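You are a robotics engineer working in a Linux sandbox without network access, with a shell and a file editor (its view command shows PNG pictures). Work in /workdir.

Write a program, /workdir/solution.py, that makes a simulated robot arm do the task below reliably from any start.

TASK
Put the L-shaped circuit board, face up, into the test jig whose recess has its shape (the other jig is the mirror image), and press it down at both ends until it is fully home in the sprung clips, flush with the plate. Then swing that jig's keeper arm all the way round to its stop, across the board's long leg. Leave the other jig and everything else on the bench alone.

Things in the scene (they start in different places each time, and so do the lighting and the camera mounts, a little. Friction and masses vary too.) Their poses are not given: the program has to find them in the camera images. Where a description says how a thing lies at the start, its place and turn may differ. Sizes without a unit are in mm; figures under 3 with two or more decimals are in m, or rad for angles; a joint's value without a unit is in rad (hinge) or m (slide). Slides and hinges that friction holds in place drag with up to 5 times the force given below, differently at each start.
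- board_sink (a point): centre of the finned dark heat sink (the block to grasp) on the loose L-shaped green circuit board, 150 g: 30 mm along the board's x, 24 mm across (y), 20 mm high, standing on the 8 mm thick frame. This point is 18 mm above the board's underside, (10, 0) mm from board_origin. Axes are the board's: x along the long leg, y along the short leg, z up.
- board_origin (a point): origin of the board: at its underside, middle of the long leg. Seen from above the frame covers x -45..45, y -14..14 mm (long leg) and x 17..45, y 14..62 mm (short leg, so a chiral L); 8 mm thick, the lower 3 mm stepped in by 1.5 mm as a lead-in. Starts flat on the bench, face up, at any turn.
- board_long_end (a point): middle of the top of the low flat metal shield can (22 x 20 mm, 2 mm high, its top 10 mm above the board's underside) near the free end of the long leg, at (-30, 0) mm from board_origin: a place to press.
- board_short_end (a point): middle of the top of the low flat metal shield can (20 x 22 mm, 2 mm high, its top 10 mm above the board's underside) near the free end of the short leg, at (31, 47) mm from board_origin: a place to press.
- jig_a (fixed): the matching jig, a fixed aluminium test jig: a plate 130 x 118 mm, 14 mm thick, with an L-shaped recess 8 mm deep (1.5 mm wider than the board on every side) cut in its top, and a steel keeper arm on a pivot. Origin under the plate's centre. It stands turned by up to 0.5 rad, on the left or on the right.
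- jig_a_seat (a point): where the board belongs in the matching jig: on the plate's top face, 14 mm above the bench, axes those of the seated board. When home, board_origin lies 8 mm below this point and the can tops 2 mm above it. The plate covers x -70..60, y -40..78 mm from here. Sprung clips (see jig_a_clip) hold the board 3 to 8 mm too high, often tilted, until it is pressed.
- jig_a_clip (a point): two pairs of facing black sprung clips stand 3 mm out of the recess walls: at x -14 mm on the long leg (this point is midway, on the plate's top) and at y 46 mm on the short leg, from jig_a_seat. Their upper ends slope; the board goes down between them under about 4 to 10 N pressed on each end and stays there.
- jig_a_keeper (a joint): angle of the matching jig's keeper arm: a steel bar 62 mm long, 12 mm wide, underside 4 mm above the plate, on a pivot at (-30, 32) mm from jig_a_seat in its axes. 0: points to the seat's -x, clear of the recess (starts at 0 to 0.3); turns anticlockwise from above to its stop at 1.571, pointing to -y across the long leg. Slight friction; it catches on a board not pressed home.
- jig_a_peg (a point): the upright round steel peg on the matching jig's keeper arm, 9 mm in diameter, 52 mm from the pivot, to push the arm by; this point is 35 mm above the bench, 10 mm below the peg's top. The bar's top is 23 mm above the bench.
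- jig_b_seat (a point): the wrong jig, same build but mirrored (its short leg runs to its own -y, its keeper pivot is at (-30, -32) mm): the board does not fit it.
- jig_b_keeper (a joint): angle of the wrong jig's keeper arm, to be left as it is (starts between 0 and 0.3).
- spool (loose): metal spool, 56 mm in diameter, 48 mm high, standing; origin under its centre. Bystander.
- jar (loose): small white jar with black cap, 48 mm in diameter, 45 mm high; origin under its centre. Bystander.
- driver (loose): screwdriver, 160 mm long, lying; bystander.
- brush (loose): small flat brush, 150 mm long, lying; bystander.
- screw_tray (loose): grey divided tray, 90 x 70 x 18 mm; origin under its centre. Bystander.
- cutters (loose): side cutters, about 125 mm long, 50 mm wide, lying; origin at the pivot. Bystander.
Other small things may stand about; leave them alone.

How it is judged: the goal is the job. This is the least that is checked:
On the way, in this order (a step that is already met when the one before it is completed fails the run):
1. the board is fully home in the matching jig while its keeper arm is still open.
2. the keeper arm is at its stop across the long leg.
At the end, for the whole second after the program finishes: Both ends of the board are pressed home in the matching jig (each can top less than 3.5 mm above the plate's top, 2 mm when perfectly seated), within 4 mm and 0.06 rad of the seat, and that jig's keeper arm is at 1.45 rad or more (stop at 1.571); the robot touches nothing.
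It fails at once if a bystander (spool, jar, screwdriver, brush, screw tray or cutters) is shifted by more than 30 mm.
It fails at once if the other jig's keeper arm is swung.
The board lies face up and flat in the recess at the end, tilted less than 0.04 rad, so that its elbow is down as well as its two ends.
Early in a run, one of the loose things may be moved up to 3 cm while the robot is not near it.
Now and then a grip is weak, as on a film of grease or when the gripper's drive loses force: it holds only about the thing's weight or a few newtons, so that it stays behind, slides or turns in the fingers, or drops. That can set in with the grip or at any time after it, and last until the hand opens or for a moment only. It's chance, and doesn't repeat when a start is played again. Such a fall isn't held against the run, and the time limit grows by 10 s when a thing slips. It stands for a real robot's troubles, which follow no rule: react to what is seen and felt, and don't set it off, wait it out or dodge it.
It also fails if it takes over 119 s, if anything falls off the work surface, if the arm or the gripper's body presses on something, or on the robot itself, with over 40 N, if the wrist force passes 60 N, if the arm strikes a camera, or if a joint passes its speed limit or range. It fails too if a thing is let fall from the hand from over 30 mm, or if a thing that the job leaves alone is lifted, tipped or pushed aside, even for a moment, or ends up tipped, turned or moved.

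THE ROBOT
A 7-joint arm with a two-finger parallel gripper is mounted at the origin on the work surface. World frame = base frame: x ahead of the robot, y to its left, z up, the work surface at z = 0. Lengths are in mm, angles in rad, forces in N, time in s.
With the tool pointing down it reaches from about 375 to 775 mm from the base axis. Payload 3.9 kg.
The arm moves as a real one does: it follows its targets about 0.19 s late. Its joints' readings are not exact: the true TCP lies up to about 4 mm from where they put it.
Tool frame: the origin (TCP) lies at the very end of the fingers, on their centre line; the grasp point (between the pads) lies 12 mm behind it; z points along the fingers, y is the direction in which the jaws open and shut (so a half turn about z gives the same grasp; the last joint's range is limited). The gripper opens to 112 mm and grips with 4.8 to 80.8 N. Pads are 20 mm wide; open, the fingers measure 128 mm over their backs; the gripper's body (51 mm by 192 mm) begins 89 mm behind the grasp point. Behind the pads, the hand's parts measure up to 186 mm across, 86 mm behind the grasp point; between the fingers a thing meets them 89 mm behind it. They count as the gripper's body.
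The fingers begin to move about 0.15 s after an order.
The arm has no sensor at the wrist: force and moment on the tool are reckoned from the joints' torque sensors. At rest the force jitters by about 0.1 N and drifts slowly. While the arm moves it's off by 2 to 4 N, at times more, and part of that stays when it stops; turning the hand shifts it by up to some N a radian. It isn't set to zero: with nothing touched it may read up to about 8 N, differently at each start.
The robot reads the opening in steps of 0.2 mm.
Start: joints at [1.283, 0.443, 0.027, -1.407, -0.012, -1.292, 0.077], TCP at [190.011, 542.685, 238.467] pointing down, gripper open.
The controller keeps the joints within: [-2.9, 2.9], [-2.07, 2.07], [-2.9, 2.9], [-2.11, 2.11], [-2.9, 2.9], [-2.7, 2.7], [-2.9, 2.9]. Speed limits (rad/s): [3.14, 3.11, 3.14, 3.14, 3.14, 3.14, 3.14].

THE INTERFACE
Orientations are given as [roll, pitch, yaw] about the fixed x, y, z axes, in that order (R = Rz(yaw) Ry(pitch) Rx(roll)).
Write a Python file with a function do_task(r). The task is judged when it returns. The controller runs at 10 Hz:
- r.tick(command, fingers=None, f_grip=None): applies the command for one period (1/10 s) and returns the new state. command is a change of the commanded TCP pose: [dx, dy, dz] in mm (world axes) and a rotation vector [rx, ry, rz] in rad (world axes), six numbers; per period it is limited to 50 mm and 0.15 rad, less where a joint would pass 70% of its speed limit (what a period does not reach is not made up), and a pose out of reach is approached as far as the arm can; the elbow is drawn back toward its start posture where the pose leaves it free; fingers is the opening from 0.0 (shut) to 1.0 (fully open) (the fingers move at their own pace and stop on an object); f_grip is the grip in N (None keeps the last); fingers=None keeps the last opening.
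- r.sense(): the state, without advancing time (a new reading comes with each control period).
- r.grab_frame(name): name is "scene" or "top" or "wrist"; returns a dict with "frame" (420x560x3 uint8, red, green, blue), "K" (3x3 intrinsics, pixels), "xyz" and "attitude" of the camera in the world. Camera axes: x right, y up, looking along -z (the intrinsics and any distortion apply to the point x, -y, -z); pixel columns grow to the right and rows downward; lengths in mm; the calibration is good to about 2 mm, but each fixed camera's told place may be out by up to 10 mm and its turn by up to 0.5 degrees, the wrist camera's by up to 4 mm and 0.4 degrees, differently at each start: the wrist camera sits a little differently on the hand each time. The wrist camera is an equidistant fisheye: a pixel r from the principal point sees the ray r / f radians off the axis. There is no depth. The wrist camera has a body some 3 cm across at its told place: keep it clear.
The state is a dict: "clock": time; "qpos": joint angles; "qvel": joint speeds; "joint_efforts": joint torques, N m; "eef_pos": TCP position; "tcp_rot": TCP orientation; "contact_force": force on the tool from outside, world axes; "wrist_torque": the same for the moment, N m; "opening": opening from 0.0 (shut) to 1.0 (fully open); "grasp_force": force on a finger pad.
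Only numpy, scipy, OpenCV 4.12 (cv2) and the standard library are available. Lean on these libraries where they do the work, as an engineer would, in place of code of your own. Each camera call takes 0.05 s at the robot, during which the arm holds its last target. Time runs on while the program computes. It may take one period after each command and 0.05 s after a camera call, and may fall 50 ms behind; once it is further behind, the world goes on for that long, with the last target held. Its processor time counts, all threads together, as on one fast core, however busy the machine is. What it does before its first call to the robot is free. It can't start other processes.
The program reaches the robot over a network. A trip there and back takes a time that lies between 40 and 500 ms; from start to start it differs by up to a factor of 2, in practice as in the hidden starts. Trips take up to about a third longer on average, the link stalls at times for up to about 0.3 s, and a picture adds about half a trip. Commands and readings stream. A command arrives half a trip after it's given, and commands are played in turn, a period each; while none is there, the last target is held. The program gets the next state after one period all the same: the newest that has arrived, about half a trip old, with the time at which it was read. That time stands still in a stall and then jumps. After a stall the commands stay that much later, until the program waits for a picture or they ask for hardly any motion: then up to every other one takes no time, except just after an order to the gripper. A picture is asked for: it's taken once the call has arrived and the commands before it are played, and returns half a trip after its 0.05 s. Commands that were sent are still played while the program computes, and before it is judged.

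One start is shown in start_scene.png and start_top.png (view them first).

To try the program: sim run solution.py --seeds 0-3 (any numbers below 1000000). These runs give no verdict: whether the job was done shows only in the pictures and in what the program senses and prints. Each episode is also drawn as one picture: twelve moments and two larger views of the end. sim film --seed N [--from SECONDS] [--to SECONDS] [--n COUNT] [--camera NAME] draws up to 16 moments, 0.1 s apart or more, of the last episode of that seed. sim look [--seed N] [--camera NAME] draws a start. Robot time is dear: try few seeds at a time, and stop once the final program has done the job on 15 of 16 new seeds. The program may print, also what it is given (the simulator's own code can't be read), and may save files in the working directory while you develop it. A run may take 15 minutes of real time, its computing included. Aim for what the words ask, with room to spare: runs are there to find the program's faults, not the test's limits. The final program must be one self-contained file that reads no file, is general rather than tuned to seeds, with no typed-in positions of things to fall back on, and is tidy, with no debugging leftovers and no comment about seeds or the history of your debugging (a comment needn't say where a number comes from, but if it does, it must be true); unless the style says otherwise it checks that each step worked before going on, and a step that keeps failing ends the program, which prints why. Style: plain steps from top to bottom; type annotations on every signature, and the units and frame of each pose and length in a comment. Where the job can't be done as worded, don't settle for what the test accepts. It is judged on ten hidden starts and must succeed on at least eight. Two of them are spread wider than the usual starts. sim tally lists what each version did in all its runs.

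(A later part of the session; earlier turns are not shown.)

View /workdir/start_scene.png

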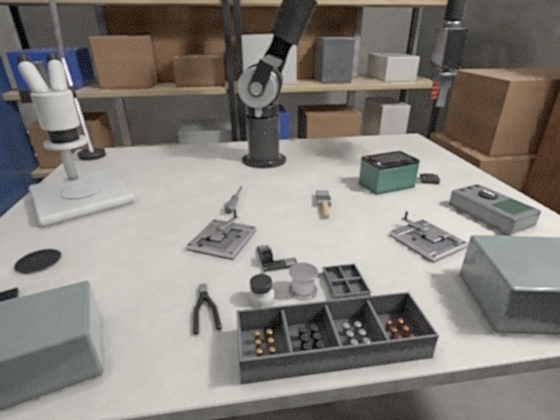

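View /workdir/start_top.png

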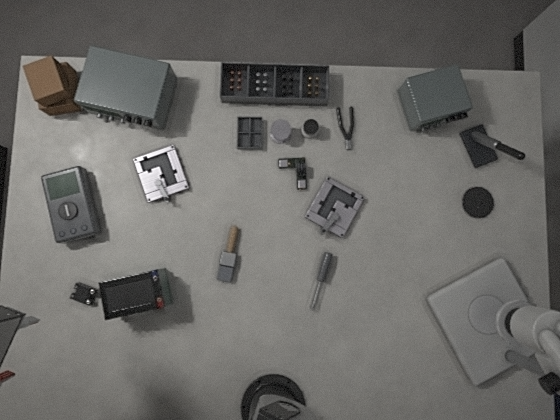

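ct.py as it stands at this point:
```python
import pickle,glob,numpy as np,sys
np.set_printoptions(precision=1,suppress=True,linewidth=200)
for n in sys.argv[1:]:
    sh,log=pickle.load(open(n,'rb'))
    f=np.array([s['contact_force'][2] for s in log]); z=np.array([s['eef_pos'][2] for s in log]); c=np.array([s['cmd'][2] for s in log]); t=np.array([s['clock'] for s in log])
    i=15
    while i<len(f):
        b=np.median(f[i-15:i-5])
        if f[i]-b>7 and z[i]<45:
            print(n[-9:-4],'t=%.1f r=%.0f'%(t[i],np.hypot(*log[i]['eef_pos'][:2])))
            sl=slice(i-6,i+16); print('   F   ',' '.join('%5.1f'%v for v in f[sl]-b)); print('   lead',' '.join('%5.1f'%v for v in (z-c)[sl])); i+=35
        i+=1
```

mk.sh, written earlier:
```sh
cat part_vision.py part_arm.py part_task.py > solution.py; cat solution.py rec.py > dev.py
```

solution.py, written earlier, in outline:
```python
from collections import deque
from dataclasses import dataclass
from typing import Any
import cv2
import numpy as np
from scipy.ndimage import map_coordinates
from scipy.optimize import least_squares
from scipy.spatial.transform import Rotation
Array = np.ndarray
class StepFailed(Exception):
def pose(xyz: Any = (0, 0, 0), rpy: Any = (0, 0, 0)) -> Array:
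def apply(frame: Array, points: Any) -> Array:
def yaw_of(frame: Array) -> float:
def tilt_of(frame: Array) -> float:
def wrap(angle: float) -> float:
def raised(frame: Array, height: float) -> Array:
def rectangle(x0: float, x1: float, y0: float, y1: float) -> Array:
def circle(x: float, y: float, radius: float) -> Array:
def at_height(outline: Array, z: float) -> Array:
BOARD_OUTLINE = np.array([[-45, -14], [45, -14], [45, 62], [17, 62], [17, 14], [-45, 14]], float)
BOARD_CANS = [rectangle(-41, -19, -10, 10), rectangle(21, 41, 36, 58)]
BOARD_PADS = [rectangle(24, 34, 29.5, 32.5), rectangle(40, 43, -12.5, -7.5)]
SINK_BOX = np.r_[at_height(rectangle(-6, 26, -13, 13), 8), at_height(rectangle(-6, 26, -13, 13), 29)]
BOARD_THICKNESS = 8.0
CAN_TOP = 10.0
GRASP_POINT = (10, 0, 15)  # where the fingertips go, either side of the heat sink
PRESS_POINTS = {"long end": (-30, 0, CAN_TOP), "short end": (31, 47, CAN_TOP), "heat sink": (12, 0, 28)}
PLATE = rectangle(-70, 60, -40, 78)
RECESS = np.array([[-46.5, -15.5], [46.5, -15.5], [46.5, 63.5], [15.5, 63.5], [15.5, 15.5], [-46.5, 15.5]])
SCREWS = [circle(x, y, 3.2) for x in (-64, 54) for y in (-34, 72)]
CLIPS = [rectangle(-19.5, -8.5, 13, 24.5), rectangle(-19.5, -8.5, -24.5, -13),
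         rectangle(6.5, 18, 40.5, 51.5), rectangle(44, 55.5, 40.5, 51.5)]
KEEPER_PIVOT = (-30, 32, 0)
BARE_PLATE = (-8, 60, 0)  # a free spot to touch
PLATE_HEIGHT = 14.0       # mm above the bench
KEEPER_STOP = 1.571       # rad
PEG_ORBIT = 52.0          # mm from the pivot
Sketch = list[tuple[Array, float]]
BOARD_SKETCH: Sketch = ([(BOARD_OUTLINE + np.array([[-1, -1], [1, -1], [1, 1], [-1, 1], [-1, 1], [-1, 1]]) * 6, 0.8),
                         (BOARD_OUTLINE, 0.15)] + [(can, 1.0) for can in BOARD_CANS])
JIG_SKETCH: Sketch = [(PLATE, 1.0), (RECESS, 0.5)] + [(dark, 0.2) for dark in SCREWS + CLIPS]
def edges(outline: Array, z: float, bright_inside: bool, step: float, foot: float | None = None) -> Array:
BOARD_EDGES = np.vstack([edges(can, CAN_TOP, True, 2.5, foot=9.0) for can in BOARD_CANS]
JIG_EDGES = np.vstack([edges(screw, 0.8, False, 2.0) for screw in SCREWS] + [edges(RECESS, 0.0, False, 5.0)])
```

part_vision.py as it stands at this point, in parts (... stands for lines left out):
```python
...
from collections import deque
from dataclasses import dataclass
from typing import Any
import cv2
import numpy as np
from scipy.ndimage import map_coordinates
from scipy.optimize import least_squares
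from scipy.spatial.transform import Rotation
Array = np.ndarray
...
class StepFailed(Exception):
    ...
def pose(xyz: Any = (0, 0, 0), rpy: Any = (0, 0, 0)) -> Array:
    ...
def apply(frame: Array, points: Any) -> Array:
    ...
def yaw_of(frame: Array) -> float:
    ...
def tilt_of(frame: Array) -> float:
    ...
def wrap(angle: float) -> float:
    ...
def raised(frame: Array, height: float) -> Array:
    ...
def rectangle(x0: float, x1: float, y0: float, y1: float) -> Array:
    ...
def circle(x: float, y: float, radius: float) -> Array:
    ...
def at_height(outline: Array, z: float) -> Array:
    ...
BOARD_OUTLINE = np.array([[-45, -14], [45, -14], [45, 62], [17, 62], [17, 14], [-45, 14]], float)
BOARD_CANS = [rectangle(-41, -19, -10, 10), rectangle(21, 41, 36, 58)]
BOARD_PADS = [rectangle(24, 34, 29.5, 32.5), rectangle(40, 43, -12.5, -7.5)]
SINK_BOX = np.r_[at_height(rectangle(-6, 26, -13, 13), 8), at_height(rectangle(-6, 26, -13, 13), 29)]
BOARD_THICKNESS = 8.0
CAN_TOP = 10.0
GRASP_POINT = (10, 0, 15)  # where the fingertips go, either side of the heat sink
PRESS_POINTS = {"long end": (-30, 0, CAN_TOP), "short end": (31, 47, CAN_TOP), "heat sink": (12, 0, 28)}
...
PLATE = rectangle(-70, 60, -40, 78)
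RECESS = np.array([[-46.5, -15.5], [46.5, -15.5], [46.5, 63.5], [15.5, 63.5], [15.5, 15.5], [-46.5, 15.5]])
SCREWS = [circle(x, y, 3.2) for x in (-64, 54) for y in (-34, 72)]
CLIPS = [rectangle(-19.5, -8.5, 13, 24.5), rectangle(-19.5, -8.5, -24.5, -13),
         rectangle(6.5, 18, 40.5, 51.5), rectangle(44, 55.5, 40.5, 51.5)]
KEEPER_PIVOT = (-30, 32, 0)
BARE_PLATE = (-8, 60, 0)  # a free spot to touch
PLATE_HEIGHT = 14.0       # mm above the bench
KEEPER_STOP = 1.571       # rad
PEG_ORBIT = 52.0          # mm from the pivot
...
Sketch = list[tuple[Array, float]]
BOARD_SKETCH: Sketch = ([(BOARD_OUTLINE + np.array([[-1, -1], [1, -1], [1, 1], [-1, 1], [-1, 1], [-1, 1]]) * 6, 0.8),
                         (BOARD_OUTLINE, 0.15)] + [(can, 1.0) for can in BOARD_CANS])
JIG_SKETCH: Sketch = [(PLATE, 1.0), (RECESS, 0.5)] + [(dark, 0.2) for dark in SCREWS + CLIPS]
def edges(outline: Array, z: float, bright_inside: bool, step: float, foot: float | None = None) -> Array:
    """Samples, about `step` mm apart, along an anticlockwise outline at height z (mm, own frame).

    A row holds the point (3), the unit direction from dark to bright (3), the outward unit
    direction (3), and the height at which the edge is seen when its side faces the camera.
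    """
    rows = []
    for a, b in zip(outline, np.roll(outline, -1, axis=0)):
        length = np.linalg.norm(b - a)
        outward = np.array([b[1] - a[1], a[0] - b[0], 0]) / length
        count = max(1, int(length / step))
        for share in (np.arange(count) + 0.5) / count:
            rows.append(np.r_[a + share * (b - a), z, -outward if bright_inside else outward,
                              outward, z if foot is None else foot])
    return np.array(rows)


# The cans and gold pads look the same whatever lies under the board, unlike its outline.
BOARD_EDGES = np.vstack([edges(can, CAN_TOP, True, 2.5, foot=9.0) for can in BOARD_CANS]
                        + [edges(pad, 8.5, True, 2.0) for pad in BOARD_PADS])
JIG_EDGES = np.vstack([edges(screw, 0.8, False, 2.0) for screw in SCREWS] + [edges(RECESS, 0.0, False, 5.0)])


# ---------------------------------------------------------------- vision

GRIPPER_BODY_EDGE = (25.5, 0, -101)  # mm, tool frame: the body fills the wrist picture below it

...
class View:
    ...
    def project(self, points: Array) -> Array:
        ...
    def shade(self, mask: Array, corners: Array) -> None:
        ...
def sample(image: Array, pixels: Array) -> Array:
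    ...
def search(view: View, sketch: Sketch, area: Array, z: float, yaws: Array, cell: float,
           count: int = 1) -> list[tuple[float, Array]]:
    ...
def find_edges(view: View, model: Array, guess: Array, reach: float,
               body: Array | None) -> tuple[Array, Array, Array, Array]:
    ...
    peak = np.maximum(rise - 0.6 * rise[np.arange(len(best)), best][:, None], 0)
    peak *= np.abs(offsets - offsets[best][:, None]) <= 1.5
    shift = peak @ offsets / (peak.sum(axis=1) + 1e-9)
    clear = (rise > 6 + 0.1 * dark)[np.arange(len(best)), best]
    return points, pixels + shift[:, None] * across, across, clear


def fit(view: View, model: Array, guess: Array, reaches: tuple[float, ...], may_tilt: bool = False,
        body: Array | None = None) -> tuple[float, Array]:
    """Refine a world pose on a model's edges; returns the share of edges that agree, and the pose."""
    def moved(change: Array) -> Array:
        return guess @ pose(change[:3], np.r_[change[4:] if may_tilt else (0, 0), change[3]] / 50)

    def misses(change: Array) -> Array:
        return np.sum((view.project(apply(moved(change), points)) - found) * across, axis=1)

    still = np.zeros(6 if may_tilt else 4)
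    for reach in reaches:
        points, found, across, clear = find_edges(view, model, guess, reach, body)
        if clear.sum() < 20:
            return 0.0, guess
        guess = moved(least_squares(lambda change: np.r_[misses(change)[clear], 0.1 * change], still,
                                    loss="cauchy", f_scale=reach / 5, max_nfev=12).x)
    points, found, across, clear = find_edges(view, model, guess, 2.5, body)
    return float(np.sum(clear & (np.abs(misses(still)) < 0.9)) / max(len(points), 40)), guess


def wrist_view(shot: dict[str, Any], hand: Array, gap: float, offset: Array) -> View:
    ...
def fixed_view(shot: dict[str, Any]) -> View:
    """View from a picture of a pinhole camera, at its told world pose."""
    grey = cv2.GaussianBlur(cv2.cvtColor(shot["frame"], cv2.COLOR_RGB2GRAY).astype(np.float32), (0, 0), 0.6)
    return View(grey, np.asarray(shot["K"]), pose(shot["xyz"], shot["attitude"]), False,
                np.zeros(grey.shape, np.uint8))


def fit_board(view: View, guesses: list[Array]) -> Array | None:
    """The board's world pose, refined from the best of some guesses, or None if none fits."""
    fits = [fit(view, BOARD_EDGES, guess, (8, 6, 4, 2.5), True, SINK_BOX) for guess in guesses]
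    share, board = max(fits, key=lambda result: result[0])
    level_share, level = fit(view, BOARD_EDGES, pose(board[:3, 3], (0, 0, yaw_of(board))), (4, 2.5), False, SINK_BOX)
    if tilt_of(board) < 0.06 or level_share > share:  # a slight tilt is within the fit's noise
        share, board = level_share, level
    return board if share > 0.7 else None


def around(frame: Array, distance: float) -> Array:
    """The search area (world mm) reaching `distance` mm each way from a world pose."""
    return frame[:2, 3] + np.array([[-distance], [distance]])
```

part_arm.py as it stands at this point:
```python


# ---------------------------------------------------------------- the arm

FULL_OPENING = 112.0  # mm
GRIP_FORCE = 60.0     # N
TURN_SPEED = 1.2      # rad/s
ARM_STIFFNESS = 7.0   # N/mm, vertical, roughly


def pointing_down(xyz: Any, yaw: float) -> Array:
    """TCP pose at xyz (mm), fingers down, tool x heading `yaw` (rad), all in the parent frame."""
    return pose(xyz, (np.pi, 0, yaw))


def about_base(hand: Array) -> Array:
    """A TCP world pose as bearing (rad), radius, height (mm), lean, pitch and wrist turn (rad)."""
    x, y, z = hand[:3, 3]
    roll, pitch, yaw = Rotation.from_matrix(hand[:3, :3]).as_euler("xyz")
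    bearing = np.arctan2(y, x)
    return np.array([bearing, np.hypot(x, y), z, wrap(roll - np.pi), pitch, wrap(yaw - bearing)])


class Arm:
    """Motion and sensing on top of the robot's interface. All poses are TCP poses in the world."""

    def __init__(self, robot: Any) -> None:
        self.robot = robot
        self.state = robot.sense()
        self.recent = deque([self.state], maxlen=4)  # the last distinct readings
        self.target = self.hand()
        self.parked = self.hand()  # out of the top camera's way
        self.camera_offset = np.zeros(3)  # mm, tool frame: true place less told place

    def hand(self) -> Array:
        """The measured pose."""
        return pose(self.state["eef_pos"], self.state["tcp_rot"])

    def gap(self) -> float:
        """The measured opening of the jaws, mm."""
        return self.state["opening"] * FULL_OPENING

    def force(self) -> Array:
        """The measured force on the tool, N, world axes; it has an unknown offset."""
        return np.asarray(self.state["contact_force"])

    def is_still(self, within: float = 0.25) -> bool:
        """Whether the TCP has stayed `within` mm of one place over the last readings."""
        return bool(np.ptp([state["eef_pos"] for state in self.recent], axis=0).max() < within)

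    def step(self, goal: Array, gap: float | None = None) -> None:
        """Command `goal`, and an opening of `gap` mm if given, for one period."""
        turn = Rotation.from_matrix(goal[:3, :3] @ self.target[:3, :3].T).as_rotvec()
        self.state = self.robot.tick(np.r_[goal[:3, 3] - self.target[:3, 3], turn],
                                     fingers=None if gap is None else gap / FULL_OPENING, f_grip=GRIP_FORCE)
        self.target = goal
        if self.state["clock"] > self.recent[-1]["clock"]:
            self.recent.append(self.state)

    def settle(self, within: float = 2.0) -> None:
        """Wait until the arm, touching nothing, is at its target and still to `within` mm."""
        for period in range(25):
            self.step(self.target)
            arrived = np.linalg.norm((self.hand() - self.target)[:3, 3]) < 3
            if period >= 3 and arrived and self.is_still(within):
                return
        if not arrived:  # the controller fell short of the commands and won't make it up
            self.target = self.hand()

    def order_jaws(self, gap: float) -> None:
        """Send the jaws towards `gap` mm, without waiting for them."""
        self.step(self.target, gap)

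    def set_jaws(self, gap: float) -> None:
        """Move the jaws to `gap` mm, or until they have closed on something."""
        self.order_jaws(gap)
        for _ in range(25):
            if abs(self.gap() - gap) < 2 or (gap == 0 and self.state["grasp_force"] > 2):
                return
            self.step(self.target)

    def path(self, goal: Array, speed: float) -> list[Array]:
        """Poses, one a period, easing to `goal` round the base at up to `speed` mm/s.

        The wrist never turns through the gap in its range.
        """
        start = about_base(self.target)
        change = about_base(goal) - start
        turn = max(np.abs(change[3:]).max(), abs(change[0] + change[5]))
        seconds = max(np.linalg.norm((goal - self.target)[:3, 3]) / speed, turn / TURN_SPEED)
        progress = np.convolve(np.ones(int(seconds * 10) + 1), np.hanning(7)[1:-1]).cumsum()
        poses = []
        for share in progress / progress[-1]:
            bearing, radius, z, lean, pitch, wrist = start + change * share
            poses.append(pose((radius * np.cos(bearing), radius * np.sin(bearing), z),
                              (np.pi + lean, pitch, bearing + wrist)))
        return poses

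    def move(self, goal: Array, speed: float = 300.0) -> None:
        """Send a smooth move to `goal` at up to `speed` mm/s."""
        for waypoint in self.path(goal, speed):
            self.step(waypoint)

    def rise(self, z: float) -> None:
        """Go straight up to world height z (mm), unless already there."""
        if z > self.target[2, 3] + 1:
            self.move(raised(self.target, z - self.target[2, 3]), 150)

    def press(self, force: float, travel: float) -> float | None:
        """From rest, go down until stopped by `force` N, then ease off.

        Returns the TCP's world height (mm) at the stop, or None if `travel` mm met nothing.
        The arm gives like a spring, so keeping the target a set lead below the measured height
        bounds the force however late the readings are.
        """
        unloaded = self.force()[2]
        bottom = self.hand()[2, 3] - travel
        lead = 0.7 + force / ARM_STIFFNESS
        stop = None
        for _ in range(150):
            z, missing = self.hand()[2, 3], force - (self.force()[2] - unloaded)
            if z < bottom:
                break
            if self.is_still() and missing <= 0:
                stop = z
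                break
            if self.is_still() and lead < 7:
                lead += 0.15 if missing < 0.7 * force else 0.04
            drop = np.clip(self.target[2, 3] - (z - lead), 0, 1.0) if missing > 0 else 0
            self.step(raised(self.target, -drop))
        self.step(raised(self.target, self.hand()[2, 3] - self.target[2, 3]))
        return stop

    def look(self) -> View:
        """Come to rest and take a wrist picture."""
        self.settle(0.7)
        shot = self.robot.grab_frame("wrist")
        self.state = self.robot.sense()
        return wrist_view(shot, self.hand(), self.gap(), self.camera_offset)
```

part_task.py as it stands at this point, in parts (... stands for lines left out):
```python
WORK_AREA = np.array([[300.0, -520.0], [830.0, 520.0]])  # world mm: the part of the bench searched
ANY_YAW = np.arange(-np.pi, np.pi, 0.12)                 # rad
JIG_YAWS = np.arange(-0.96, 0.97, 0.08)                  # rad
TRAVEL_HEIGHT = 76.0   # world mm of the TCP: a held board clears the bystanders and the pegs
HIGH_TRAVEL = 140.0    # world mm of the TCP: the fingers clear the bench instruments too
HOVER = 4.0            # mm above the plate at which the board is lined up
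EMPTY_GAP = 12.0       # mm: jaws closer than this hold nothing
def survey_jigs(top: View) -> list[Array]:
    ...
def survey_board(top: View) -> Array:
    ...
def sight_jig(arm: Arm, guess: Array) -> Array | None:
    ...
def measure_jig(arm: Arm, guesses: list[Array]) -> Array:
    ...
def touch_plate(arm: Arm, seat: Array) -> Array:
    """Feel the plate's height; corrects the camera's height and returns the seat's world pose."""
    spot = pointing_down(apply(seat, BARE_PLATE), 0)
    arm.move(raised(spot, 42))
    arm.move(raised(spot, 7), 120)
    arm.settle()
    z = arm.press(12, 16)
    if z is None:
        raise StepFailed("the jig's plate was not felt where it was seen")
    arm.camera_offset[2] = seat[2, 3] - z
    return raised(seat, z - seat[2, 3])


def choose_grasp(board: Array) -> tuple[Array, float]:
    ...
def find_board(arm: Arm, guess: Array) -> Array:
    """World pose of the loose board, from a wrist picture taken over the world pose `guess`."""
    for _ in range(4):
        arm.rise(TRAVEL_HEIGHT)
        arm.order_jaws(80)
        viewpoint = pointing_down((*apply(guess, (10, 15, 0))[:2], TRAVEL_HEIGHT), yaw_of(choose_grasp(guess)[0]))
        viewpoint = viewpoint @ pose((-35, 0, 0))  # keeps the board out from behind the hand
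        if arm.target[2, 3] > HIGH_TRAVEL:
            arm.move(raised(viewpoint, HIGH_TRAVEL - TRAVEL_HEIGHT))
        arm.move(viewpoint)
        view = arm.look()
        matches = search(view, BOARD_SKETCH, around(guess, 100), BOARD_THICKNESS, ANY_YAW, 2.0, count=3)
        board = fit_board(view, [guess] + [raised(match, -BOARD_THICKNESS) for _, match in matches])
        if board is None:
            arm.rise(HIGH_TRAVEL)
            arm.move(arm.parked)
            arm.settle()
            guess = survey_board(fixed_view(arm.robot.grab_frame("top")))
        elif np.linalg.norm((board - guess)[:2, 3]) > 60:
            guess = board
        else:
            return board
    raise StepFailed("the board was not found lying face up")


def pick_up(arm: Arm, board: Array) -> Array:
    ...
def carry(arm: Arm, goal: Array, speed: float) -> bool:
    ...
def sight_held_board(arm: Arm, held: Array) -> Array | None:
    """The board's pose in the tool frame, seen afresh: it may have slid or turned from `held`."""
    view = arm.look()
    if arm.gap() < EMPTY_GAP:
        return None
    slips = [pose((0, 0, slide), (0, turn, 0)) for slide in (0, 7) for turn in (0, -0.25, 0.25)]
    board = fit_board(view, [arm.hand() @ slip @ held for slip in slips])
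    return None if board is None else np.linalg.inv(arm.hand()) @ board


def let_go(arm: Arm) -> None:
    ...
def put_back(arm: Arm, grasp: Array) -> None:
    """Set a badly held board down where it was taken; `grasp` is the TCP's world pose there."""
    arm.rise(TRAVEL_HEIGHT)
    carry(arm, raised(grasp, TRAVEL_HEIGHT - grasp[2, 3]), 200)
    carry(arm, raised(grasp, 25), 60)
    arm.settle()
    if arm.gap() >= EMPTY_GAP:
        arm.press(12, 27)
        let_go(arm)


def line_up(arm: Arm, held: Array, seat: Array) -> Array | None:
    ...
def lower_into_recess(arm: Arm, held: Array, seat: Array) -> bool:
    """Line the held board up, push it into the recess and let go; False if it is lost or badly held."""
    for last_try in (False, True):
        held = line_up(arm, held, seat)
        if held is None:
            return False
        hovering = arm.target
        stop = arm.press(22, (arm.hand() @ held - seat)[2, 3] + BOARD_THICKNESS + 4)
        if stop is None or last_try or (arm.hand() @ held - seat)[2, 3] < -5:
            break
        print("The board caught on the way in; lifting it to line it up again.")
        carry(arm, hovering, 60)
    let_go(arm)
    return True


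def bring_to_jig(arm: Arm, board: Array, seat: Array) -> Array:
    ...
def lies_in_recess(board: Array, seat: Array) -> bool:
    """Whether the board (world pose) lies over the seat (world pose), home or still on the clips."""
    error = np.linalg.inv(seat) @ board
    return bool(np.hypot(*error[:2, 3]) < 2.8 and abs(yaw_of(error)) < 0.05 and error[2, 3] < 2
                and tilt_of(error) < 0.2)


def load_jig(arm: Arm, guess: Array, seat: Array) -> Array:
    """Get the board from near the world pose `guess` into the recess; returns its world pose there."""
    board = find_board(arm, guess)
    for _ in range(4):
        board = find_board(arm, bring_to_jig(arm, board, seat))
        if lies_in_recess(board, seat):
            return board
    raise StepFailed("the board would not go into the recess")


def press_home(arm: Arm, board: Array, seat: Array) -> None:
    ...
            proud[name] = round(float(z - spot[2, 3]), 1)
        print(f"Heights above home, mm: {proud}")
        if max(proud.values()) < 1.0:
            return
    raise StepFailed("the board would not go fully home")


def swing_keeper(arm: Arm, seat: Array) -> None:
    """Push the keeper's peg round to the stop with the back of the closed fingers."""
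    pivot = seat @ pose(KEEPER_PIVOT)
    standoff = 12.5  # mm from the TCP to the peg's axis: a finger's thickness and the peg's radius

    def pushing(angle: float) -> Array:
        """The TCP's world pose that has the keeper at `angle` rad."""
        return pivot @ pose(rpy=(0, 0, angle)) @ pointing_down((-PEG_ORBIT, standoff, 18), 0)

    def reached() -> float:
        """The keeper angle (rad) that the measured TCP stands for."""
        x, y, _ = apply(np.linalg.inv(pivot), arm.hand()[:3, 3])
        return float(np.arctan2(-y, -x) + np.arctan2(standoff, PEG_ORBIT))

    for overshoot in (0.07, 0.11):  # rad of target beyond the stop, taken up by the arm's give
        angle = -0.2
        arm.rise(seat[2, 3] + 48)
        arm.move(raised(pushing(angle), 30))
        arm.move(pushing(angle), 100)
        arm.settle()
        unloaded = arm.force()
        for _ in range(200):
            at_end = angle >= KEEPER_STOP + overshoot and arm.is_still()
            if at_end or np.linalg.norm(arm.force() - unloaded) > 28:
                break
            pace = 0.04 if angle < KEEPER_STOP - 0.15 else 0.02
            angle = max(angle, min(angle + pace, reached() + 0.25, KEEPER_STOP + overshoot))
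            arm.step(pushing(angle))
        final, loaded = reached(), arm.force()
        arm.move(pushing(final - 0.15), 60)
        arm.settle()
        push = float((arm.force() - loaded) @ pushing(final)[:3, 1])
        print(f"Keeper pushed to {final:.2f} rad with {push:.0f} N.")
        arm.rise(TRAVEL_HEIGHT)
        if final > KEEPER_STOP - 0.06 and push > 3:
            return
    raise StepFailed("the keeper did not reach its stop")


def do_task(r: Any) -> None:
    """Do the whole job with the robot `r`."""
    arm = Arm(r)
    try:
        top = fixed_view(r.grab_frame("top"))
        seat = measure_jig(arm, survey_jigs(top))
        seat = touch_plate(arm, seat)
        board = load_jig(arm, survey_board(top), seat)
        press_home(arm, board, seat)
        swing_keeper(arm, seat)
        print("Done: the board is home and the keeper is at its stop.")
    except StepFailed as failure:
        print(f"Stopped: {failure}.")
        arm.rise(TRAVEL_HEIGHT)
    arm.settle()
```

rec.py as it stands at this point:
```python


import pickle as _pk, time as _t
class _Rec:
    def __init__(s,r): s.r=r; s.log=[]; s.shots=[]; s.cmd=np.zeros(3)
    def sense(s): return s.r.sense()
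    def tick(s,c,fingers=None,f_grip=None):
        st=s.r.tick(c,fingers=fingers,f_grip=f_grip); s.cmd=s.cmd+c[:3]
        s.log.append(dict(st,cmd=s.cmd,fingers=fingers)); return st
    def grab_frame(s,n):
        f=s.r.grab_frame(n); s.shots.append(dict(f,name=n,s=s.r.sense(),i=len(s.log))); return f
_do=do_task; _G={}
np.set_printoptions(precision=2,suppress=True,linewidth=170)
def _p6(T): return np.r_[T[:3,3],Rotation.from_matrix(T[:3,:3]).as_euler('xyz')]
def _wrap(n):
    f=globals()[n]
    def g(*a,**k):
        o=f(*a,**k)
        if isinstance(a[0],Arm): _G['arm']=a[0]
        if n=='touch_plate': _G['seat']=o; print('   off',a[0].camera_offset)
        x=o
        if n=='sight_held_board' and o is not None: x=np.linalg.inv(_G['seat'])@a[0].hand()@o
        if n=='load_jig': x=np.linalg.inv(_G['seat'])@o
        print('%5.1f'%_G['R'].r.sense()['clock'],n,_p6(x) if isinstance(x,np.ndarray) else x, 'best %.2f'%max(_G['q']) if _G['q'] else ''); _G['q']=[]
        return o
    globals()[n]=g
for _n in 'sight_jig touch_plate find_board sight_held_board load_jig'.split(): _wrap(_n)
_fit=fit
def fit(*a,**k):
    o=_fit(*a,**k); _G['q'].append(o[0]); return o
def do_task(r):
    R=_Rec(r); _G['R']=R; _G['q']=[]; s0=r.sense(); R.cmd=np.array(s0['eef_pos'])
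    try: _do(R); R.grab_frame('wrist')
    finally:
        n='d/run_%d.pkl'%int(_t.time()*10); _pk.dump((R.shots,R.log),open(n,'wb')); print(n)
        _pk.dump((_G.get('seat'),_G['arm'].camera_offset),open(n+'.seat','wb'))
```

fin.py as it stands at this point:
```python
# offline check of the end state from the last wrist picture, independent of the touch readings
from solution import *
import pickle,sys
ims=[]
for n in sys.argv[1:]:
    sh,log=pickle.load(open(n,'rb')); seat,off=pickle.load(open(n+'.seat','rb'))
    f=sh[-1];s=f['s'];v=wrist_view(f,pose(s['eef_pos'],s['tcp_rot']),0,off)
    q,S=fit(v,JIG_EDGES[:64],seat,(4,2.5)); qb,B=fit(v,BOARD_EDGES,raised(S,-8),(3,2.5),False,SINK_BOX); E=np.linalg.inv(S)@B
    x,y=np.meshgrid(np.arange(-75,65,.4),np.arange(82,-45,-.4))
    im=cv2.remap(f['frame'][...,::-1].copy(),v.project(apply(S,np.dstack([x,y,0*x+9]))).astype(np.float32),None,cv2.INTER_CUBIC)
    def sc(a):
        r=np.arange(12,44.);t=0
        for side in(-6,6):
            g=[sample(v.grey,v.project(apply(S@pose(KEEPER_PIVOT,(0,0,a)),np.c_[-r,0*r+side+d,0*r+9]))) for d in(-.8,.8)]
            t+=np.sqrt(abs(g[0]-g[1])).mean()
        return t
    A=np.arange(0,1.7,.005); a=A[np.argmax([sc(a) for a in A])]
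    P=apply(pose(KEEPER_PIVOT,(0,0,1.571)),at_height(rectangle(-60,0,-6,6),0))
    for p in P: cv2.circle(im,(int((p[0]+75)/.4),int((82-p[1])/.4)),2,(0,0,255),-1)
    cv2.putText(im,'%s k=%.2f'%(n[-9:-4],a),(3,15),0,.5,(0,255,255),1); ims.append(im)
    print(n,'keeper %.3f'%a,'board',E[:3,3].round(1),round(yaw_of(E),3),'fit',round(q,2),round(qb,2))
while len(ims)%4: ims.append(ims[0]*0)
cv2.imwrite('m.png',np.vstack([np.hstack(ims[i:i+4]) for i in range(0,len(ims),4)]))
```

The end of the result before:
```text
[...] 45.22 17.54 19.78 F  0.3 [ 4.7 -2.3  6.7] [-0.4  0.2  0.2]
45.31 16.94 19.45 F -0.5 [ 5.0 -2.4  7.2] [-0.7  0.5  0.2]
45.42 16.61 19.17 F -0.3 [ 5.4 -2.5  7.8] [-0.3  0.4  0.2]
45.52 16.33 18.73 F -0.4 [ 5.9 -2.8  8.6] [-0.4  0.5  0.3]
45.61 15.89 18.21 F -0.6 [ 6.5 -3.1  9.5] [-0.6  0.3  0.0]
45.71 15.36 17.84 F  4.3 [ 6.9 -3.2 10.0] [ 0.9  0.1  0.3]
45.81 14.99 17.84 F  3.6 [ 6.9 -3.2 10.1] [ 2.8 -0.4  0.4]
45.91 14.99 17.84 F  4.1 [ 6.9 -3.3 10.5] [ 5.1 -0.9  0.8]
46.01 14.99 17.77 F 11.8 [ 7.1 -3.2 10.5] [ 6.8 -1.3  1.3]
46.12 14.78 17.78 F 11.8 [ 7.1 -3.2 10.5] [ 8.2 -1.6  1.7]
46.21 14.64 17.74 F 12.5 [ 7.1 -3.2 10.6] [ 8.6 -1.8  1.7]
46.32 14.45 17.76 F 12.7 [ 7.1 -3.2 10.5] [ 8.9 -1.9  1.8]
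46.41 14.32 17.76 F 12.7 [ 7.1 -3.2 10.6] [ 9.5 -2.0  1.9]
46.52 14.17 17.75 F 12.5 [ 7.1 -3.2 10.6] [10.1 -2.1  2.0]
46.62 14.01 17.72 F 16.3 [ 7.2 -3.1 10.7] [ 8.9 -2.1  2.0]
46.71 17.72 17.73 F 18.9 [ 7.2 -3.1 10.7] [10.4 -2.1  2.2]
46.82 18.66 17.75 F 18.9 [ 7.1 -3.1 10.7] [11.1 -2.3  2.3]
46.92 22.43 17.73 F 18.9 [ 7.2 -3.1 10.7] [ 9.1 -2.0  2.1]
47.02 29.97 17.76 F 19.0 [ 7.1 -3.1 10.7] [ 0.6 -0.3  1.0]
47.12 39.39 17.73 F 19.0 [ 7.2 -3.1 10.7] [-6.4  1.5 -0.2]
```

```bash
cd /workdir; cat > tt.py <<'E'
from solution import *
import pickle,glob
np.set_printoptions(precision=2,suppress=True,linewidth=200)
cases=[]
for n in sorted(glob.glob('d/run_*.seat')):
    sh,log=pickle.load(open(n[:-5],'rb')); seat,off=pickle.load(open(n,'rb'))
    w=[s for s in sh if s['name']=='wrist']
    for i,f in enumerate(w[2:-1]):
        s=f['s'];H=pose(s['eef_pos'],s['tcp_rot']);gap=s['opening']*112;v=wrist_view(f,H,gap,off)
        if gap<35: g=[H@np.linalg.inv(pointing_down(GRASP_POINT,0 if gap<27 else np.pi/2))]
        else: g=[raised(m,-8) for _,m in search(v,BOARD_SKETCH,around(H,100),8,ANY_YAW,2.)]
        q,b=fit(v,BOARD_EDGES,g[0],(8,6,4,2.5),False,SINK_BOX); cases.append((n[-14:-9],i,gap,v,b,q))
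pickle.dump(cases,open('d/cases.pk','wb'))
E
python3 tt.py; cat > tt2.py <<'E'
from solution import *
import pickle
np.set_printoptions(precision=2,suppress=True,linewidth=200)
cases=pickle.load(open('d/cases.pk','rb'))
M1=BOARD_EDGES[BOARD_EDGES[:,0]>-40.9]
OUT=edges(BOARD_OUTLINE,8,False,4,foot=3)
for n,i,gap,v,b,q in cases:
    o=[]
    for M in (BOARD_EDGES,M1,np.vstack([M1,OUT])):
        q2,t=fit(v,M,b,(4,2.5,2.5) if len(M)<120 else (2.5,2.5,2.5),True,SINK_BOX); o+=[q2,*Rotation.from_matrix(t[:3,:3]).as_euler('xyz')[:2]]
    print(n,i,'%3.0f z=%5.1f %.2f'%(gap,b[2,3],q),*np.array(o).reshape(3,3))
E
python3 tt2.py
```

```text
17809 0  80 z=  2.0 0.95 [ 0.94  0.04 -0.02] [1.   0.05 0.  ] [ 0.9   0.03 -0.01]
17809 1  30 z= 61.2 0.98 [ 1.    0.   -0.03] [0.96 0.02 0.01] [ 0.81 -0.12 -0.05]
17809 2  30 z= 20.2 1.00 [ 1.   -0.01 -0.06] [ 1.   -0.   -0.03] [ 0.66  0.03 -0.01]
17809 3  80 z=  8.6 0.91 [ 0.91 -0.02 -0.02] [ 0.99 -0.03 -0.04] [0.62 0.13 0.  ]
17852 0  80 z=  0.8 0.98 [ 1.    0.05 -0.01] [1.   0.09 0.03] [0.98 0.02 0.01]
17852 1  30 z= 60.9 1.00 [ 1.   -0.   -0.01] [ 1. -0.  0.] [ 0.75 -0.05 -0.01]
17852 2  30 z= 20.5 1.00 [ 1.   -0.01 -0.01] [ 1.   -0.01 -0.  ] [ 0.59  0.01 -0.  ]
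17852 3  80 z=  8.4 0.93 [ 1.   -0.02 -0.06] [1.   0.04 0.01] [ 0.63  0.13 -0.03]
19091 0  80 z=  2.1 0.99 [ 0.99  0.   -0.03] [0.96 0.04 0.01] [ 0.93 -0.03  0.  ]
19091 1  80 z=  1.8 0.98 [0.98 0.06 0.  ] [1.   0.1  0.04] [ 0.94 -0.01  0.  ]
19091 2  24 z= 62.0 0.98 [ 0.98 -0.01 -0.02] [ 0.98 -0.01 -0.02] [0.96 0.   0.  ]
19159 0  80 z=  1.0 0.99 [0.98 0.09 0.01] [1.   0.09 0.02] [ 0.85 -0.01  0.01]
19159 1  23 z= 61.9 1.00 [ 1.   -0.03 -0.01] [ 1.   -0.03 -0.01] [ 0.82 -0.02 -0.01]
19159 2  23 z= 18.5 1.00 [ 1.   -0.02 -0.  ] [ 1.   -0.02 -0.  ] [ 0.72 -0.02 -0.01]
19159 3  80 z=  7.7 1.00 [ 0.99 -0.04 -0.07] [0.99 0.09 0.05] [0.7  0.16 0.07]
19200 0  80 z=  2.2 0.93 [ 0.93 -0.01 -0.06] [0.96 0.07 0.03] [0.87 0.02 0.02]
19200 1  24 z= 62.0 1.00 [ 1.    0.05 -0.02] [ 1.    0.05 -0.02] [ 0.93 -0.03 -0.01]
19200 2  24 z= 19.9 1.00 [ 1.    0.05 -0.03] [ 1.    0.05 -0.03] [ 0.74 -0.04 -0.04]
19200 3  80 z= 10.0 0.93 [0.9  0.09 0.06] [1.   0.08 0.05] [0.71 0.13 0.04]
19249 0  80 z=  2.3 0.99 [ 0.96  0.09 -0.  ] [1.   0.08 0.09] [0.86 0.04 0.02]
19249 1  23 z= 63.4 0.98 [1.   0.05 0.01] [1.   0.05 0.01] [0.91 0.03 0.05]
19249 2  23 z= 19.2 1.00 [1.   0.05 0.01] [1.   0.05 0.01] [ 0.74 -0.03 -0.03]
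19249 3  23 z= 20.6 1.00 [ 1.    0.05 -0.02] [ 1.    0.05 -0.02] [ 0.71  0.01 -0.02]
19249 4  23 z= 19.9 1.00 [ 1.    0.04 -0.  ] [ 1.    0.04 -0.  ] [0.75 0.01 0.01]
19249 5  80 z=  8.9 0.96 [ 0.99 -0.02 -0.07] [ 1.    0.02 -0.01] [0.68 0.07 0.06]
19870 0  80 z=  2.6 0.95 [ 0.98 -0.08 -0.1 ] [0.99 0.1  0.07] [ 0.97 -0.06 -0.02]
19870 1  23 z= 62.8 0.97 [0.98 0.13 0.12] [0.98 0.13 0.12] [0.92 0.06 0.1 ]
19870 2  23 z= 25.1 0.97 [ 0.98 -0.02  0.  ] [ 0.98 -0.02  0.  ] [ 0.68 -0.07 -0.02]
19870 3  80 z=  9.7 0.93 [ 0.99 -0.04 -0.08] [ 0.99  0.   -0.03] [ 0.68  0.05 -0.06]
19942 0  80 z=  2.1 0.94 [ 0.96 -0.03 -0.04] [0.97 0.02 0.03] [0.99 0.04 0.06]
19942 1  23 z= 61.3 0.98 [ 0.97  0.02 -0.02] [ 0.97  0.02 -0.02] [0.92 0.03 0.01]
19942 2  23 z= 20.4 1.00 [ 0.98  0.03 -0.01] [ 0.98  0.03 -0.01] [ 0.8  -0.02 -0.06]
19942 3  23 z= 19.5 1.00 [ 0.98  0.02 -0.01] [ 0.98  0.02 -0.01] [ 0.78 -0.03 -0.06]
19942 4  80 z=  8.1 0.98 [ 1.    0.   -0.05] [ 0.99  0.03 -0.02] [ 0.72  0.01 -0.1 ]
```

```bash
cd /workdir; cat > ed.py <<'E'
def rep(s,a,b):
    assert s.count(a)==1,a
    return s.replace(a,b)
def cut(s,a,b,new):
    i=s.index(a); j=s.index(b,i) if b else len(s)
    return s[:i]+new+s[j:]
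E
python3 - <<'E'
from ed import *
s=open('part_vision.py').read()
s=rep(s,'''JIG_EDGES =''','''BOARD_EDGES = BOARD_EDGES[BOARD_EDGES[:, 0] > -41]  # the long leg's can blurs into a connector there
JIG_EDGES =''')
s=cut(s,"def fit(view","    for reach in reaches",'''def fit(view: View, model: Array, guess: Array, reaches: tuple[float, ...], tilt_axes: tuple[int, ...] = (),
        body: Array | None = None) -> tuple[float, Array]:
    """Refine a world pose on a model's edges; returns the share of edges that agree, and the pose.

    It may shift, turn about its own z, and tilt about its own `tilt_axes` (0 for x, 1 for y).
    """
    def moved(change: Array) -> Array:
        turn = np.zeros(3)
        turn[[2, *tilt_axes]] = change[3:] / 50  # the turns are solved for as mm at a 50 mm lever
        return guess @ pose(change[:3], turn)

    def misses(change: Array) -> Array:
        return np.sum((view.project(apply(moved(change), points)) - found) * across, axis=1)

    still = np.zeros(4 + len(tilt_axes))
''')
s=cut(s,"def fit_board","def around",'''def fit_board(view: View, guesses: list[Array], tilt_axes: tuple[int, ...], tilt_noise: float) -> Array | None:
    """The board's world pose, refined from the best of some guesses, or None if none fits.

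    It is taken as level if that fits about as well and its tilt is under `tilt_noise` rad.
    """
    fits = [fit(view, BOARD_EDGES, guess, (8, 6, 4, 2.5), tilt_axes, SINK_BOX) for guess in guesses]
    share, board = max(fits, key=lambda result: result[0])
    level = pose(board[:3, 3], (0, 0, yaw_of(board)))
    level_share, level = fit(view, BOARD_EDGES, level, (6, 4, 2.5), (), SINK_BOX)
    if level_share - share > (-0.12 if tilt_of(board) < tilt_noise else 0.05):
        share, board = level_share, level
    return board if share > 0.7 else None


''')
open('part_vision.py','w').write(s)

s=open('part_arm.py').read()
s=rep(s,"ARM_STIFFNESS = 7.0   # N/mm, vertical, roughly\n","CREEP = 0.25          # mm a period, when feeling for a contact\nTOUCH_FORCE = 8.0     # N: a contact, safely above the force reading's errors\n")
s=cut(s,"    def press(","    def look(",'''    def press(self, home: float, firm: float, overtravel: float) -> float | None:
        """From rest, creep down to a contact expected at TCP world height `home` (mm), then back off.

        Above `home` it pushes on with up to `firm` N. Returns the TCP's world height (mm) at the
        stop, or None if nothing was met down to `overtravel` mm below `home`. On a hard stop the
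        force climbs for as long as the target stays below it, so there is no dwell.
        """
        unloaded = self.force()[2]
        stop = None
        for _ in range(150):
            z = self.hand()[2, 3]
            if self.force()[2] - unloaded > (firm if z > home + 0.8 else TOUCH_FORCE):
                stop = z
            if stop is not None or z < home - overtravel:
                break
            self.step(raised(self.target, -np.clip(self.target[2, 3] - (z - 5), 0, CREEP)))
        self.step(raised(self.target, z + 1.5 - self.target[2, 3]))
        return stop

''')
open('part_arm.py','w').write(s)

s=open('part_task.py').read()
s=rep(s,'''    arm.move(raised(spot, 42))
    arm.move(raised(spot, 7), 120)
    arm.settle()
    z = arm.press(12, 16)
''','''    spot[2, 3] = max(spot[2, 3], PLATE_HEIGHT)
    arm.move(raised(spot, 42))
    arm.move(raised(spot, 7), 120)
    arm.settle()
    z = arm.press(spot[2, 3], TOUCH_FORCE, 10)
''')
s=rep(s,'''        board = fit_board(view, [guess] + [raised(match, -BOARD_THICKNESS) for _, match in matches])
''','''        guesses = [guess] + [raised(match, -BOARD_THICKNESS) for _, match in matches]
        board = fit_board(view, guesses, tilt_axes=(0, 1), tilt_noise=0.18)
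''')
s=rep(s,'''    board = fit_board(view, [arm.hand() @ slip @ held for slip in slips])
''','''    jaw_axis = int(np.argmax(np.abs(held[1, :2])))  # the pads let the board turn about this axis only
    board = fit_board(view, [arm.hand() @ slip @ held for slip in slips], (jaw_axis,), tilt_noise=0.05)
''')
s=rep(s,'''        arm.press(12, 27)
''','''        arm.press(grasp[2, 3], TOUCH_FORCE, 2)
''')
s=rep(s,'''        stop = arm.press(22, (arm.hand() @ held - seat)[2, 3] + BOARD_THICKNESS + 4)
        if stop is None or last_try or (arm.hand() @ held - seat)[2, 3] < -5:
            break
''','''        home = arm.hand()[2, 3] - (arm.hand() @ held - seat)[2, 3] - BOARD_THICKNESS
        stop = arm.press(home, 14, 4)
        if stop is None or stop < home + 3 or last_try:
            break
''')
s=rep(s,"< 2.8 and","< 3.2 and")
s=cut(s,"def load_jig","def swing_keeper",'''def press_home(arm: Arm, board: Array, seat: Array) -> bool:
    """Press both ends, then the heat sink for the elbow; True once each is felt at its seated height.

    `board` and `seat` are world poses.
    """
    arm.order_jaws(0)
    for firm in (15, 22):  # N
        proud = {}
        for name, point in PRESS_POINTS.items():
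            spot = pointing_down(apply(raised(seat, -BOARD_THICKNESS), point), 0)
            home = spot[2, 3]
            arm.rise(seat[2, 3] + 36)
            arm.move(raised(spot, seat[2, 3] + 36 - home))
            arm.set_jaws(0)
            arm.move(raised(spot, 4 + max(apply(board, point)[2] - home, 0)), 100)
            arm.settle()
            stop = arm.press(home, firm, 4)
            if stop is None:
                print(f"The board's {name} was not felt in the jig.")
                return False
            proud[name] = round(float(stop - home), 1)
        print(f"Heights above home, mm: {proud}")
        if max(proud.values()) < 1.0:
            return True
    return False


def seat_board(arm: Arm, guess: Array, seat: Array) -> None:
    """Get the board from near the world pose `guess` fully home at the world pose `seat`."""
    board = find_board(arm, guess)
    for _ in range(4):
        board = find_board(arm, bring_to_jig(arm, board, seat))
        if lies_in_recess(board, seat):
            if press_home(arm, board, seat):
                return
            board = find_board(arm, board)
    raise StepFailed("the board would not go home in the jig")


''')
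s=rep(s,'''        board = load_jig(arm, survey_board(top), seat)
        press_home(arm, board, seat)
''','''        seat_board(arm, survey_board(top), seat)
''')
s=rep(s,"unloaded) > 28","unloaded) > 24")
s=rep(s,"(0.07, 0.11)","(0.06, 0.1)")
open('part_task.py','w').write(s)
s=open('rec.py').read()
s=s.replace(" load_jig'.split","'.split").replace("if n=='load_jig': x=np.linalg.inv(_G['seat'])@o","if n=='find_board' and np.linalg.norm((o-_G['seat'])[:2,3])<30: x=np.linalg.inv(_G['seat'])@o")
open('rec.py','w').write(s)
E
sed -i 's/(3,2.5),False,/(3,2.5),(),/' fin.py
sh mk.sh; sim run dev.py --seeds 6 | tee o.txt; python3 ct.py $(grep -o 'd/run.*pkl' o.txt);  sim run dev.py --seeds 9-11 | tee o.txt; python3 ct.py $(grep -o 'd/run.*pkl' o.txt) | grep -v lead
```

```text
seed 6: ran (73.75 s, 2.32 s of it while the program computed)
  peaks (forces smoothed over 0.04 s; joint_speed as a share of its limit): {'wrist_N': 29.15, 'joint_speed': 0.35}
  printed:
      5.2 sight_jig [479.1  172.77  16.27   0.     0.    -0.11] best 0.98
      8.9 sight_jig [477.47 172.55  16.43   0.     0.    -0.11] best 0.96
       off [ 0.59 -1.04  1.17]
     15.2 touch_plate [478.17 173.52  15.26   0.     0.    -0.11] 
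     22.4 find_board [ 620.8  -154.97    3.02    0.      0.      2.33] best 0.99
     30.9 sight_held_board [-1.19 -0.11 45.47  0.    0.   -0.  ] best 0.98
     33.9 sight_held_board [-0.06  0.03  3.8   0.    0.    0.  ] best 1.00
     43.0 find_board [ 0.49  0.76 -7.02  0.    0.    0.01] best 0.97
    Heights above home, mm: {'long end': -0.1, 'short end': 0.1, 'heat sink': 0.0}
    Keeper pushed to 1.57 rad with 17 N.
    Done: the board is home and the keeper is at its stop.
    d/run_17992222562.pkl
seed 6 drawn, picture: /workdir/pics/film_12_6.png
1 run
22562 t=15.0 r=531
   F     -0.1   0.0   0.3   0.6   0.9   3.9   9.2  12.9  17.8  25.5  25.6  25.6  25.7  11.4  -0.2  -1.4  -1.2   0.4  -0.4  -0.2  -0.4  -1.0
   lead   3.0   3.2   3.0   2.4   2.0   1.9   2.1   2.3  -1.5  -2.8  -7.7 -17.5 -31.1 -44.7 -53.4 -51.6 -39.9 -25.3 -13.1 -12.3  -1.5  -0.3
22562 t=38.7 r=520
   F      0.7  -0.1   0.4   1.7   3.0   4.3   7.1   8.5   9.6  14.4  17.2  20.3  23.4  26.0  25.7   0.7   0.7   0.5   0.5   0.1   0.8   0.3
   lead   3.1   3.2   3.0   2.4   2.2   2.1   2.2   2.3   2.5   2.2  -1.5  -1.5  -1.5  -1.5  -1.5  -1.8  -1.9  -2.9  -7.2 -15.6 -26.3 -36.4
22562 t=48.5 r=482
   F      0.4   0.8   0.9   0.9   1.1   5.7   9.1  12.8  15.1  18.1  21.6  20.0  14.5   1.7  -1.0  -2.1  -1.4  -0.1  -0.8  -1.0  -1.8  -0.1
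   lead   1.7   1.7   1.7   1.8   1.8   1.9   2.2   2.4  -1.5  -2.4  -6.1 -13.3 -22.3 -29.6 -32.1 -27.4 -18.4  -9.8  -3.8  -0.8   0.8   4.2
22562 t=54.6 r=558
   F      0.4   0.4   0.6   3.7   4.2   5.8  10.5  11.3  13.4  20.3  20.4  20.3  17.8  -0.4  -0.9  -1.3  -0.3   0.2  -0.1  -0.7   1.3  -0.2
   lead   1.8   1.8   1.8   1.9   2.1   2.4   2.6  -1.5  -2.4  -6.1 -13.3 -22.3 -29.5 -32.9 -30.4 -21.3 -11.4  -4.5  -1.3   0.5   1.4   0.8
22562 t=60.4 r=520
   F      0.1   0.1   0.1   0.5   4.2   5.4  10.5  10.8  20.4  20.3  20.3  19.6  13.0  -0.5  -1.1   1.3   1.2   0.9   1.7   0.5   1.9  -0.4
   lead   1.7   1.8   1.8   1.8   2.1   2.3   2.5  -1.5  -2.6  -7.1 -14.8 -22.5 -26.9 -27.6 -22.9 -13.8  -6.0  -1.9  -0.2   1.4   1.8   1.8
22562 t=69.1 r=462
   F      1.1  -1.5  -0.4   1.2   3.7   5.4   7.4   8.3   8.4   8.4   8.5   3.9   0.5   0.5   1.1  -0.4   0.3   2.0   2.3   2.2   2.2   2.3
   lead   0.3   0.4   0.6   0.5   0.4   0.3   0.3   0.2   0.2   0.2   0.2   0.1   0.2   0.6   1.0   1.3   1.3   1.2   1.0   0.9   0.7  -0.6
seed 9: ran (74.18 s, 2.45 s of it while the program computed)
  peaks (forces smoothed over 0.04 s; joint_speed as a share of its limit): {'wrist_N': 19.11, 'joint_speed': 0.33}
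  printed:
      6.6 sight_jig [ 483.46 -317.02   14.73    0.      0.      0.29] best 0.97
     10.0 sight_jig [ 483.03 -319.51   14.77    0.      0.      0.29] best 0.94
       off [-0.63 -1.72 -0.5 ]
     16.0 touch_plate [ 481.94 -318.04   15.27    0.      0.      0.29] 
     21.8 find_board [580.09 -66.42   2.28   0.     0.     1.94] best 0.92
     29.7 sight_held_board [-0.85  0.35 44.68  0.    0.   -0.01] best 1.00
     33.0 sight_held_board [-0.    0.05  4.    0.    0.   -0.  ] best 1.00
     42.2 find_board [ 1.35 -0.11 -6.29  0.    0.    0.01] best 0.97
    Heights above home, mm: {'long end': 0.1, 'short end': 0.1, 'heat sink': 0.2}
    Keeper pushed to 1.57 rad with 12 N.
    Done: the board is home and the keeper is at its stop.
    d/run_17992223395.pkl
seed 10: ran (67.54 s, 2.4 s of it while the program computed)
  peaks (forces smoothed over 0.04 s; joint_speed as a share of its limit): {'wrist_N': 20.62, 'joint_speed': 0.35}
  printed:
      5.3 sight_jig [658.56 235.93  11.96   0.     0.    -0.34] best 0.97
      8.7 sight_jig [660.79 240.73  11.86   0.     0.    -0.34] best 0.96
       off [ 2.33  2.9  -4.01]
     13.8 touch_plate [662.04 237.23  15.87   0.     0.    -0.34] 
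     19.0 find_board [562.29  33.18   2.47   0.     0.    -0.42] best 1.00
     25.6 sight_held_board [-0.27  0.07 44.84  0.    0.   -0.  ] best 1.00
     27.7 sight_held_board [ 0.08 -0.12  3.99 -0.    0.   -0.  ] best 1.00
     36.6 find_board [ 0.49  0.74 -6.96  0.    0.    0.  ] best 0.99
    Heights above home, mm: {'long end': -0.2, 'short end': -0.0, 'heat sink': -0.0}
    Keeper pushed to 1.57 rad with 15 N.
    Done: the board is home and the keeper is at its stop.
    d/run_17992223289.pkl
seed 11: ran (73.66 s, 2.39 s of it while the program computed)
  peaks (forces smoothed over 0.04 s; joint_speed as a share of its limit): {'wrist_N': 23.66, 'joint_speed': 0.34}
  printed:
      5.2 sight_jig [526.59 281.11  12.43   0.     0.    -0.46] best 0.98
      9.1 sight_jig [522.42 284.48  12.07   0.     0.    -0.46] best 0.98
       off [ 3.21 -2.09 -3.52]
     14.7 touch_plate [526.23 284.93  15.59   0.     0.    -0.46] 
     19.9 find_board [619.85  72.75   3.28   0.     0.    -0.21] best 1.00
     26.7 sight_held_board [-0.78  0.92 44.98  0.    0.   -0.  ] best 1.00
     29.0 sight_held_board [ 0.97 -0.62  4.31  0.    0.    0.  ] best 1.00
     30.5 sight_held_board [ 0.43 -0.35  4.09  0.    0.   -0.  ] best 1.00
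     40.1 find_board [ 0.15  0.31 -5.95  0.    0.    0.  ] best 0.97
    Heights above home, mm: {'long end': -0.2, 'short end': 0.0, 'heat sink': -0.1}
    Keeper pushed to 1.58 rad with 21 N.
    Done: the board is home and the keeper is at its stop.
    d/run_17992223397.pkl
seed 9 drawn, picture: /workdir/pics/film_15_9.png
seed 10 drawn, picture: /workdir/pics/film_15_10.png
seed 11 drawn, picture: /workdir/pics/film_15_11.png
3 run
23395 t=15.9 r=527
   F      0.1   0.2   0.4   0.2   0.3   0.3   9.9  17.2  -0.2  -0.1  -0.4  -0.4   0.2   0.8   0.6   1.4   0.5   0.9   2.2   0.6   0.5   0.5
23395 t=38.5 r=585
   F      0.6   0.6   1.8   3.7   5.3   6.5   7.8   2.7   4.7  -2.3  -3.0  -2.5  -2.6  -2.2  -2.6  -2.5  -2.0  -2.0  -2.7  -3.7  -3.5  -2.4
23395 t=48.0 r=559
   F      0.6   0.4   0.8   0.4   4.0   5.6   7.5  10.1  14.0  16.0  17.7  18.9  17.7  -0.2  -2.8  -2.3  -1.4  -1.0  -2.4  -2.3  -2.4  -0.5
23395 t=54.3 r=564
   F     -0.0  -0.3  -0.1   3.8   4.2   5.3  14.2  14.4  15.1  15.1  15.2  15.2  14.8   2.9  -1.8   1.2   1.7   0.7   1.4   0.5   1.0   1.4
23395 t=60.4 r=585
   F     -0.2  -0.2  -0.2   2.6   3.1   6.3   9.1   9.6  17.7  17.6  17.8  17.7  15.8  -0.2  -2.6  -0.4   0.2  -0.3   0.4  -1.0  -0.7  -0.1
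23289 t=13.8 r=737
   F      0.3   0.4   0.1  -0.1   0.7   6.0   8.1   9.4  11.6  11.6  11.6   9.6   2.7  -2.0  -2.0  -1.5  -2.0  -0.4  -1.5  -1.8  -0.7  -2.2
23289 t=22.0 r=572
   F     -0.4  -0.4  -0.1   0.8   3.7   6.2   8.6  10.9  12.1   1.3  -2.4  -2.0  -1.3  -1.7  -2.5  -0.4  -1.5  -1.6  -3.0  -1.3  -1.6  -1.8
23289 t=33.1 r=712
   F      1.6   3.1   3.8   5.2   6.5   3.2   9.4   9.3   9.3   9.3  -3.0  -3.4  -3.2  -3.4  -2.9  -2.8  -1.8  -2.7  -1.9  -3.9  -4.4  -3.0
23289 t=42.1 r=680
   F     -0.0   0.0  -0.1   2.5   4.6   6.6   7.9   9.3  10.9  10.0   6.6  -0.3  -0.4  -1.7   0.2   1.2   1.0   0.4  -1.0   1.8   0.1   0.6
23289 t=48.0 r=757
   F     -0.3  -0.3  -0.0   2.0   2.4   2.7   7.4   7.3   8.0  14.1  14.4  14.3  14.4  14.4  14.3  10.6  -0.5   1.1   2.0   2.0   1.0   0.8
23289 t=54.1 r=713
   F      0.6   0.1  -0.3   1.5   1.3   2.0   8.1   7.7   7.7   7.6   7.7   7.6   3.6  -2.6  -1.0  -0.6  -0.6  -0.9  -0.8  -1.5  -2.7  -0.3
23289 t=62.5 r=659
   F      0.4   2.9   2.6   2.9   2.5   5.4   7.5   9.4  10.7  11.6  11.6  11.2  11.3  11.1  10.9   9.6   3.5   2.7   1.4   2.4   3.1   2.5
23397 t=14.5 r=644
   F     -0.7  -0.7  -0.6  -0.0   3.0   3.9   7.9  10.3  11.0  18.3  18.2  18.3  18.3  16.0   2.3  -0.9   0.6  -0.5   0.6   1.3   0.6   0.3
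23397 t=35.4 r=604
   F      0.4   0.6   2.7   4.2   5.6   1.5   9.4   9.5   9.5  10.5  10.3  11.4  19.3  19.1  19.0  19.0  19.0  19.1  -5.0  -3.0  -2.9  -3.7
23397 t=46.2 r=582
   F     -0.7  -1.0  -1.0  -0.9   2.2   5.0   7.1   9.2  11.3  13.4  15.4  17.6  17.4   9.4   1.1   0.2   0.0   1.7   0.7   1.5   0.5   0.2
23397 t=52.9 r=655
   F      0.1   0.1  -0.7   1.4   1.4   2.0  10.0  10.0  10.9  10.8  10.8  10.8  10.9   7.4  -1.8  -1.2   0.8   1.8   0.9   0.1  -0.7  -0.5
23397 t=59.2 r=606
   F     -0.2   0.3  -0.0   1.3   2.6   2.7  11.7  11.1  10.5  10.8  11.5  11.4  11.4   5.5  -0.3   0.2   0.5   1.5   0.4   0.9   0.7  -0.3
23397 t=68.3 r=559
   F      0.0  -1.8  -2.9  -2.9   0.7   6.8   7.9   9.2  10.2  10.4  10.4  10.5  10.5  10.5  10.5   9.8   5.9   1.5  -1.0   0.3  -1.3   0.3
```

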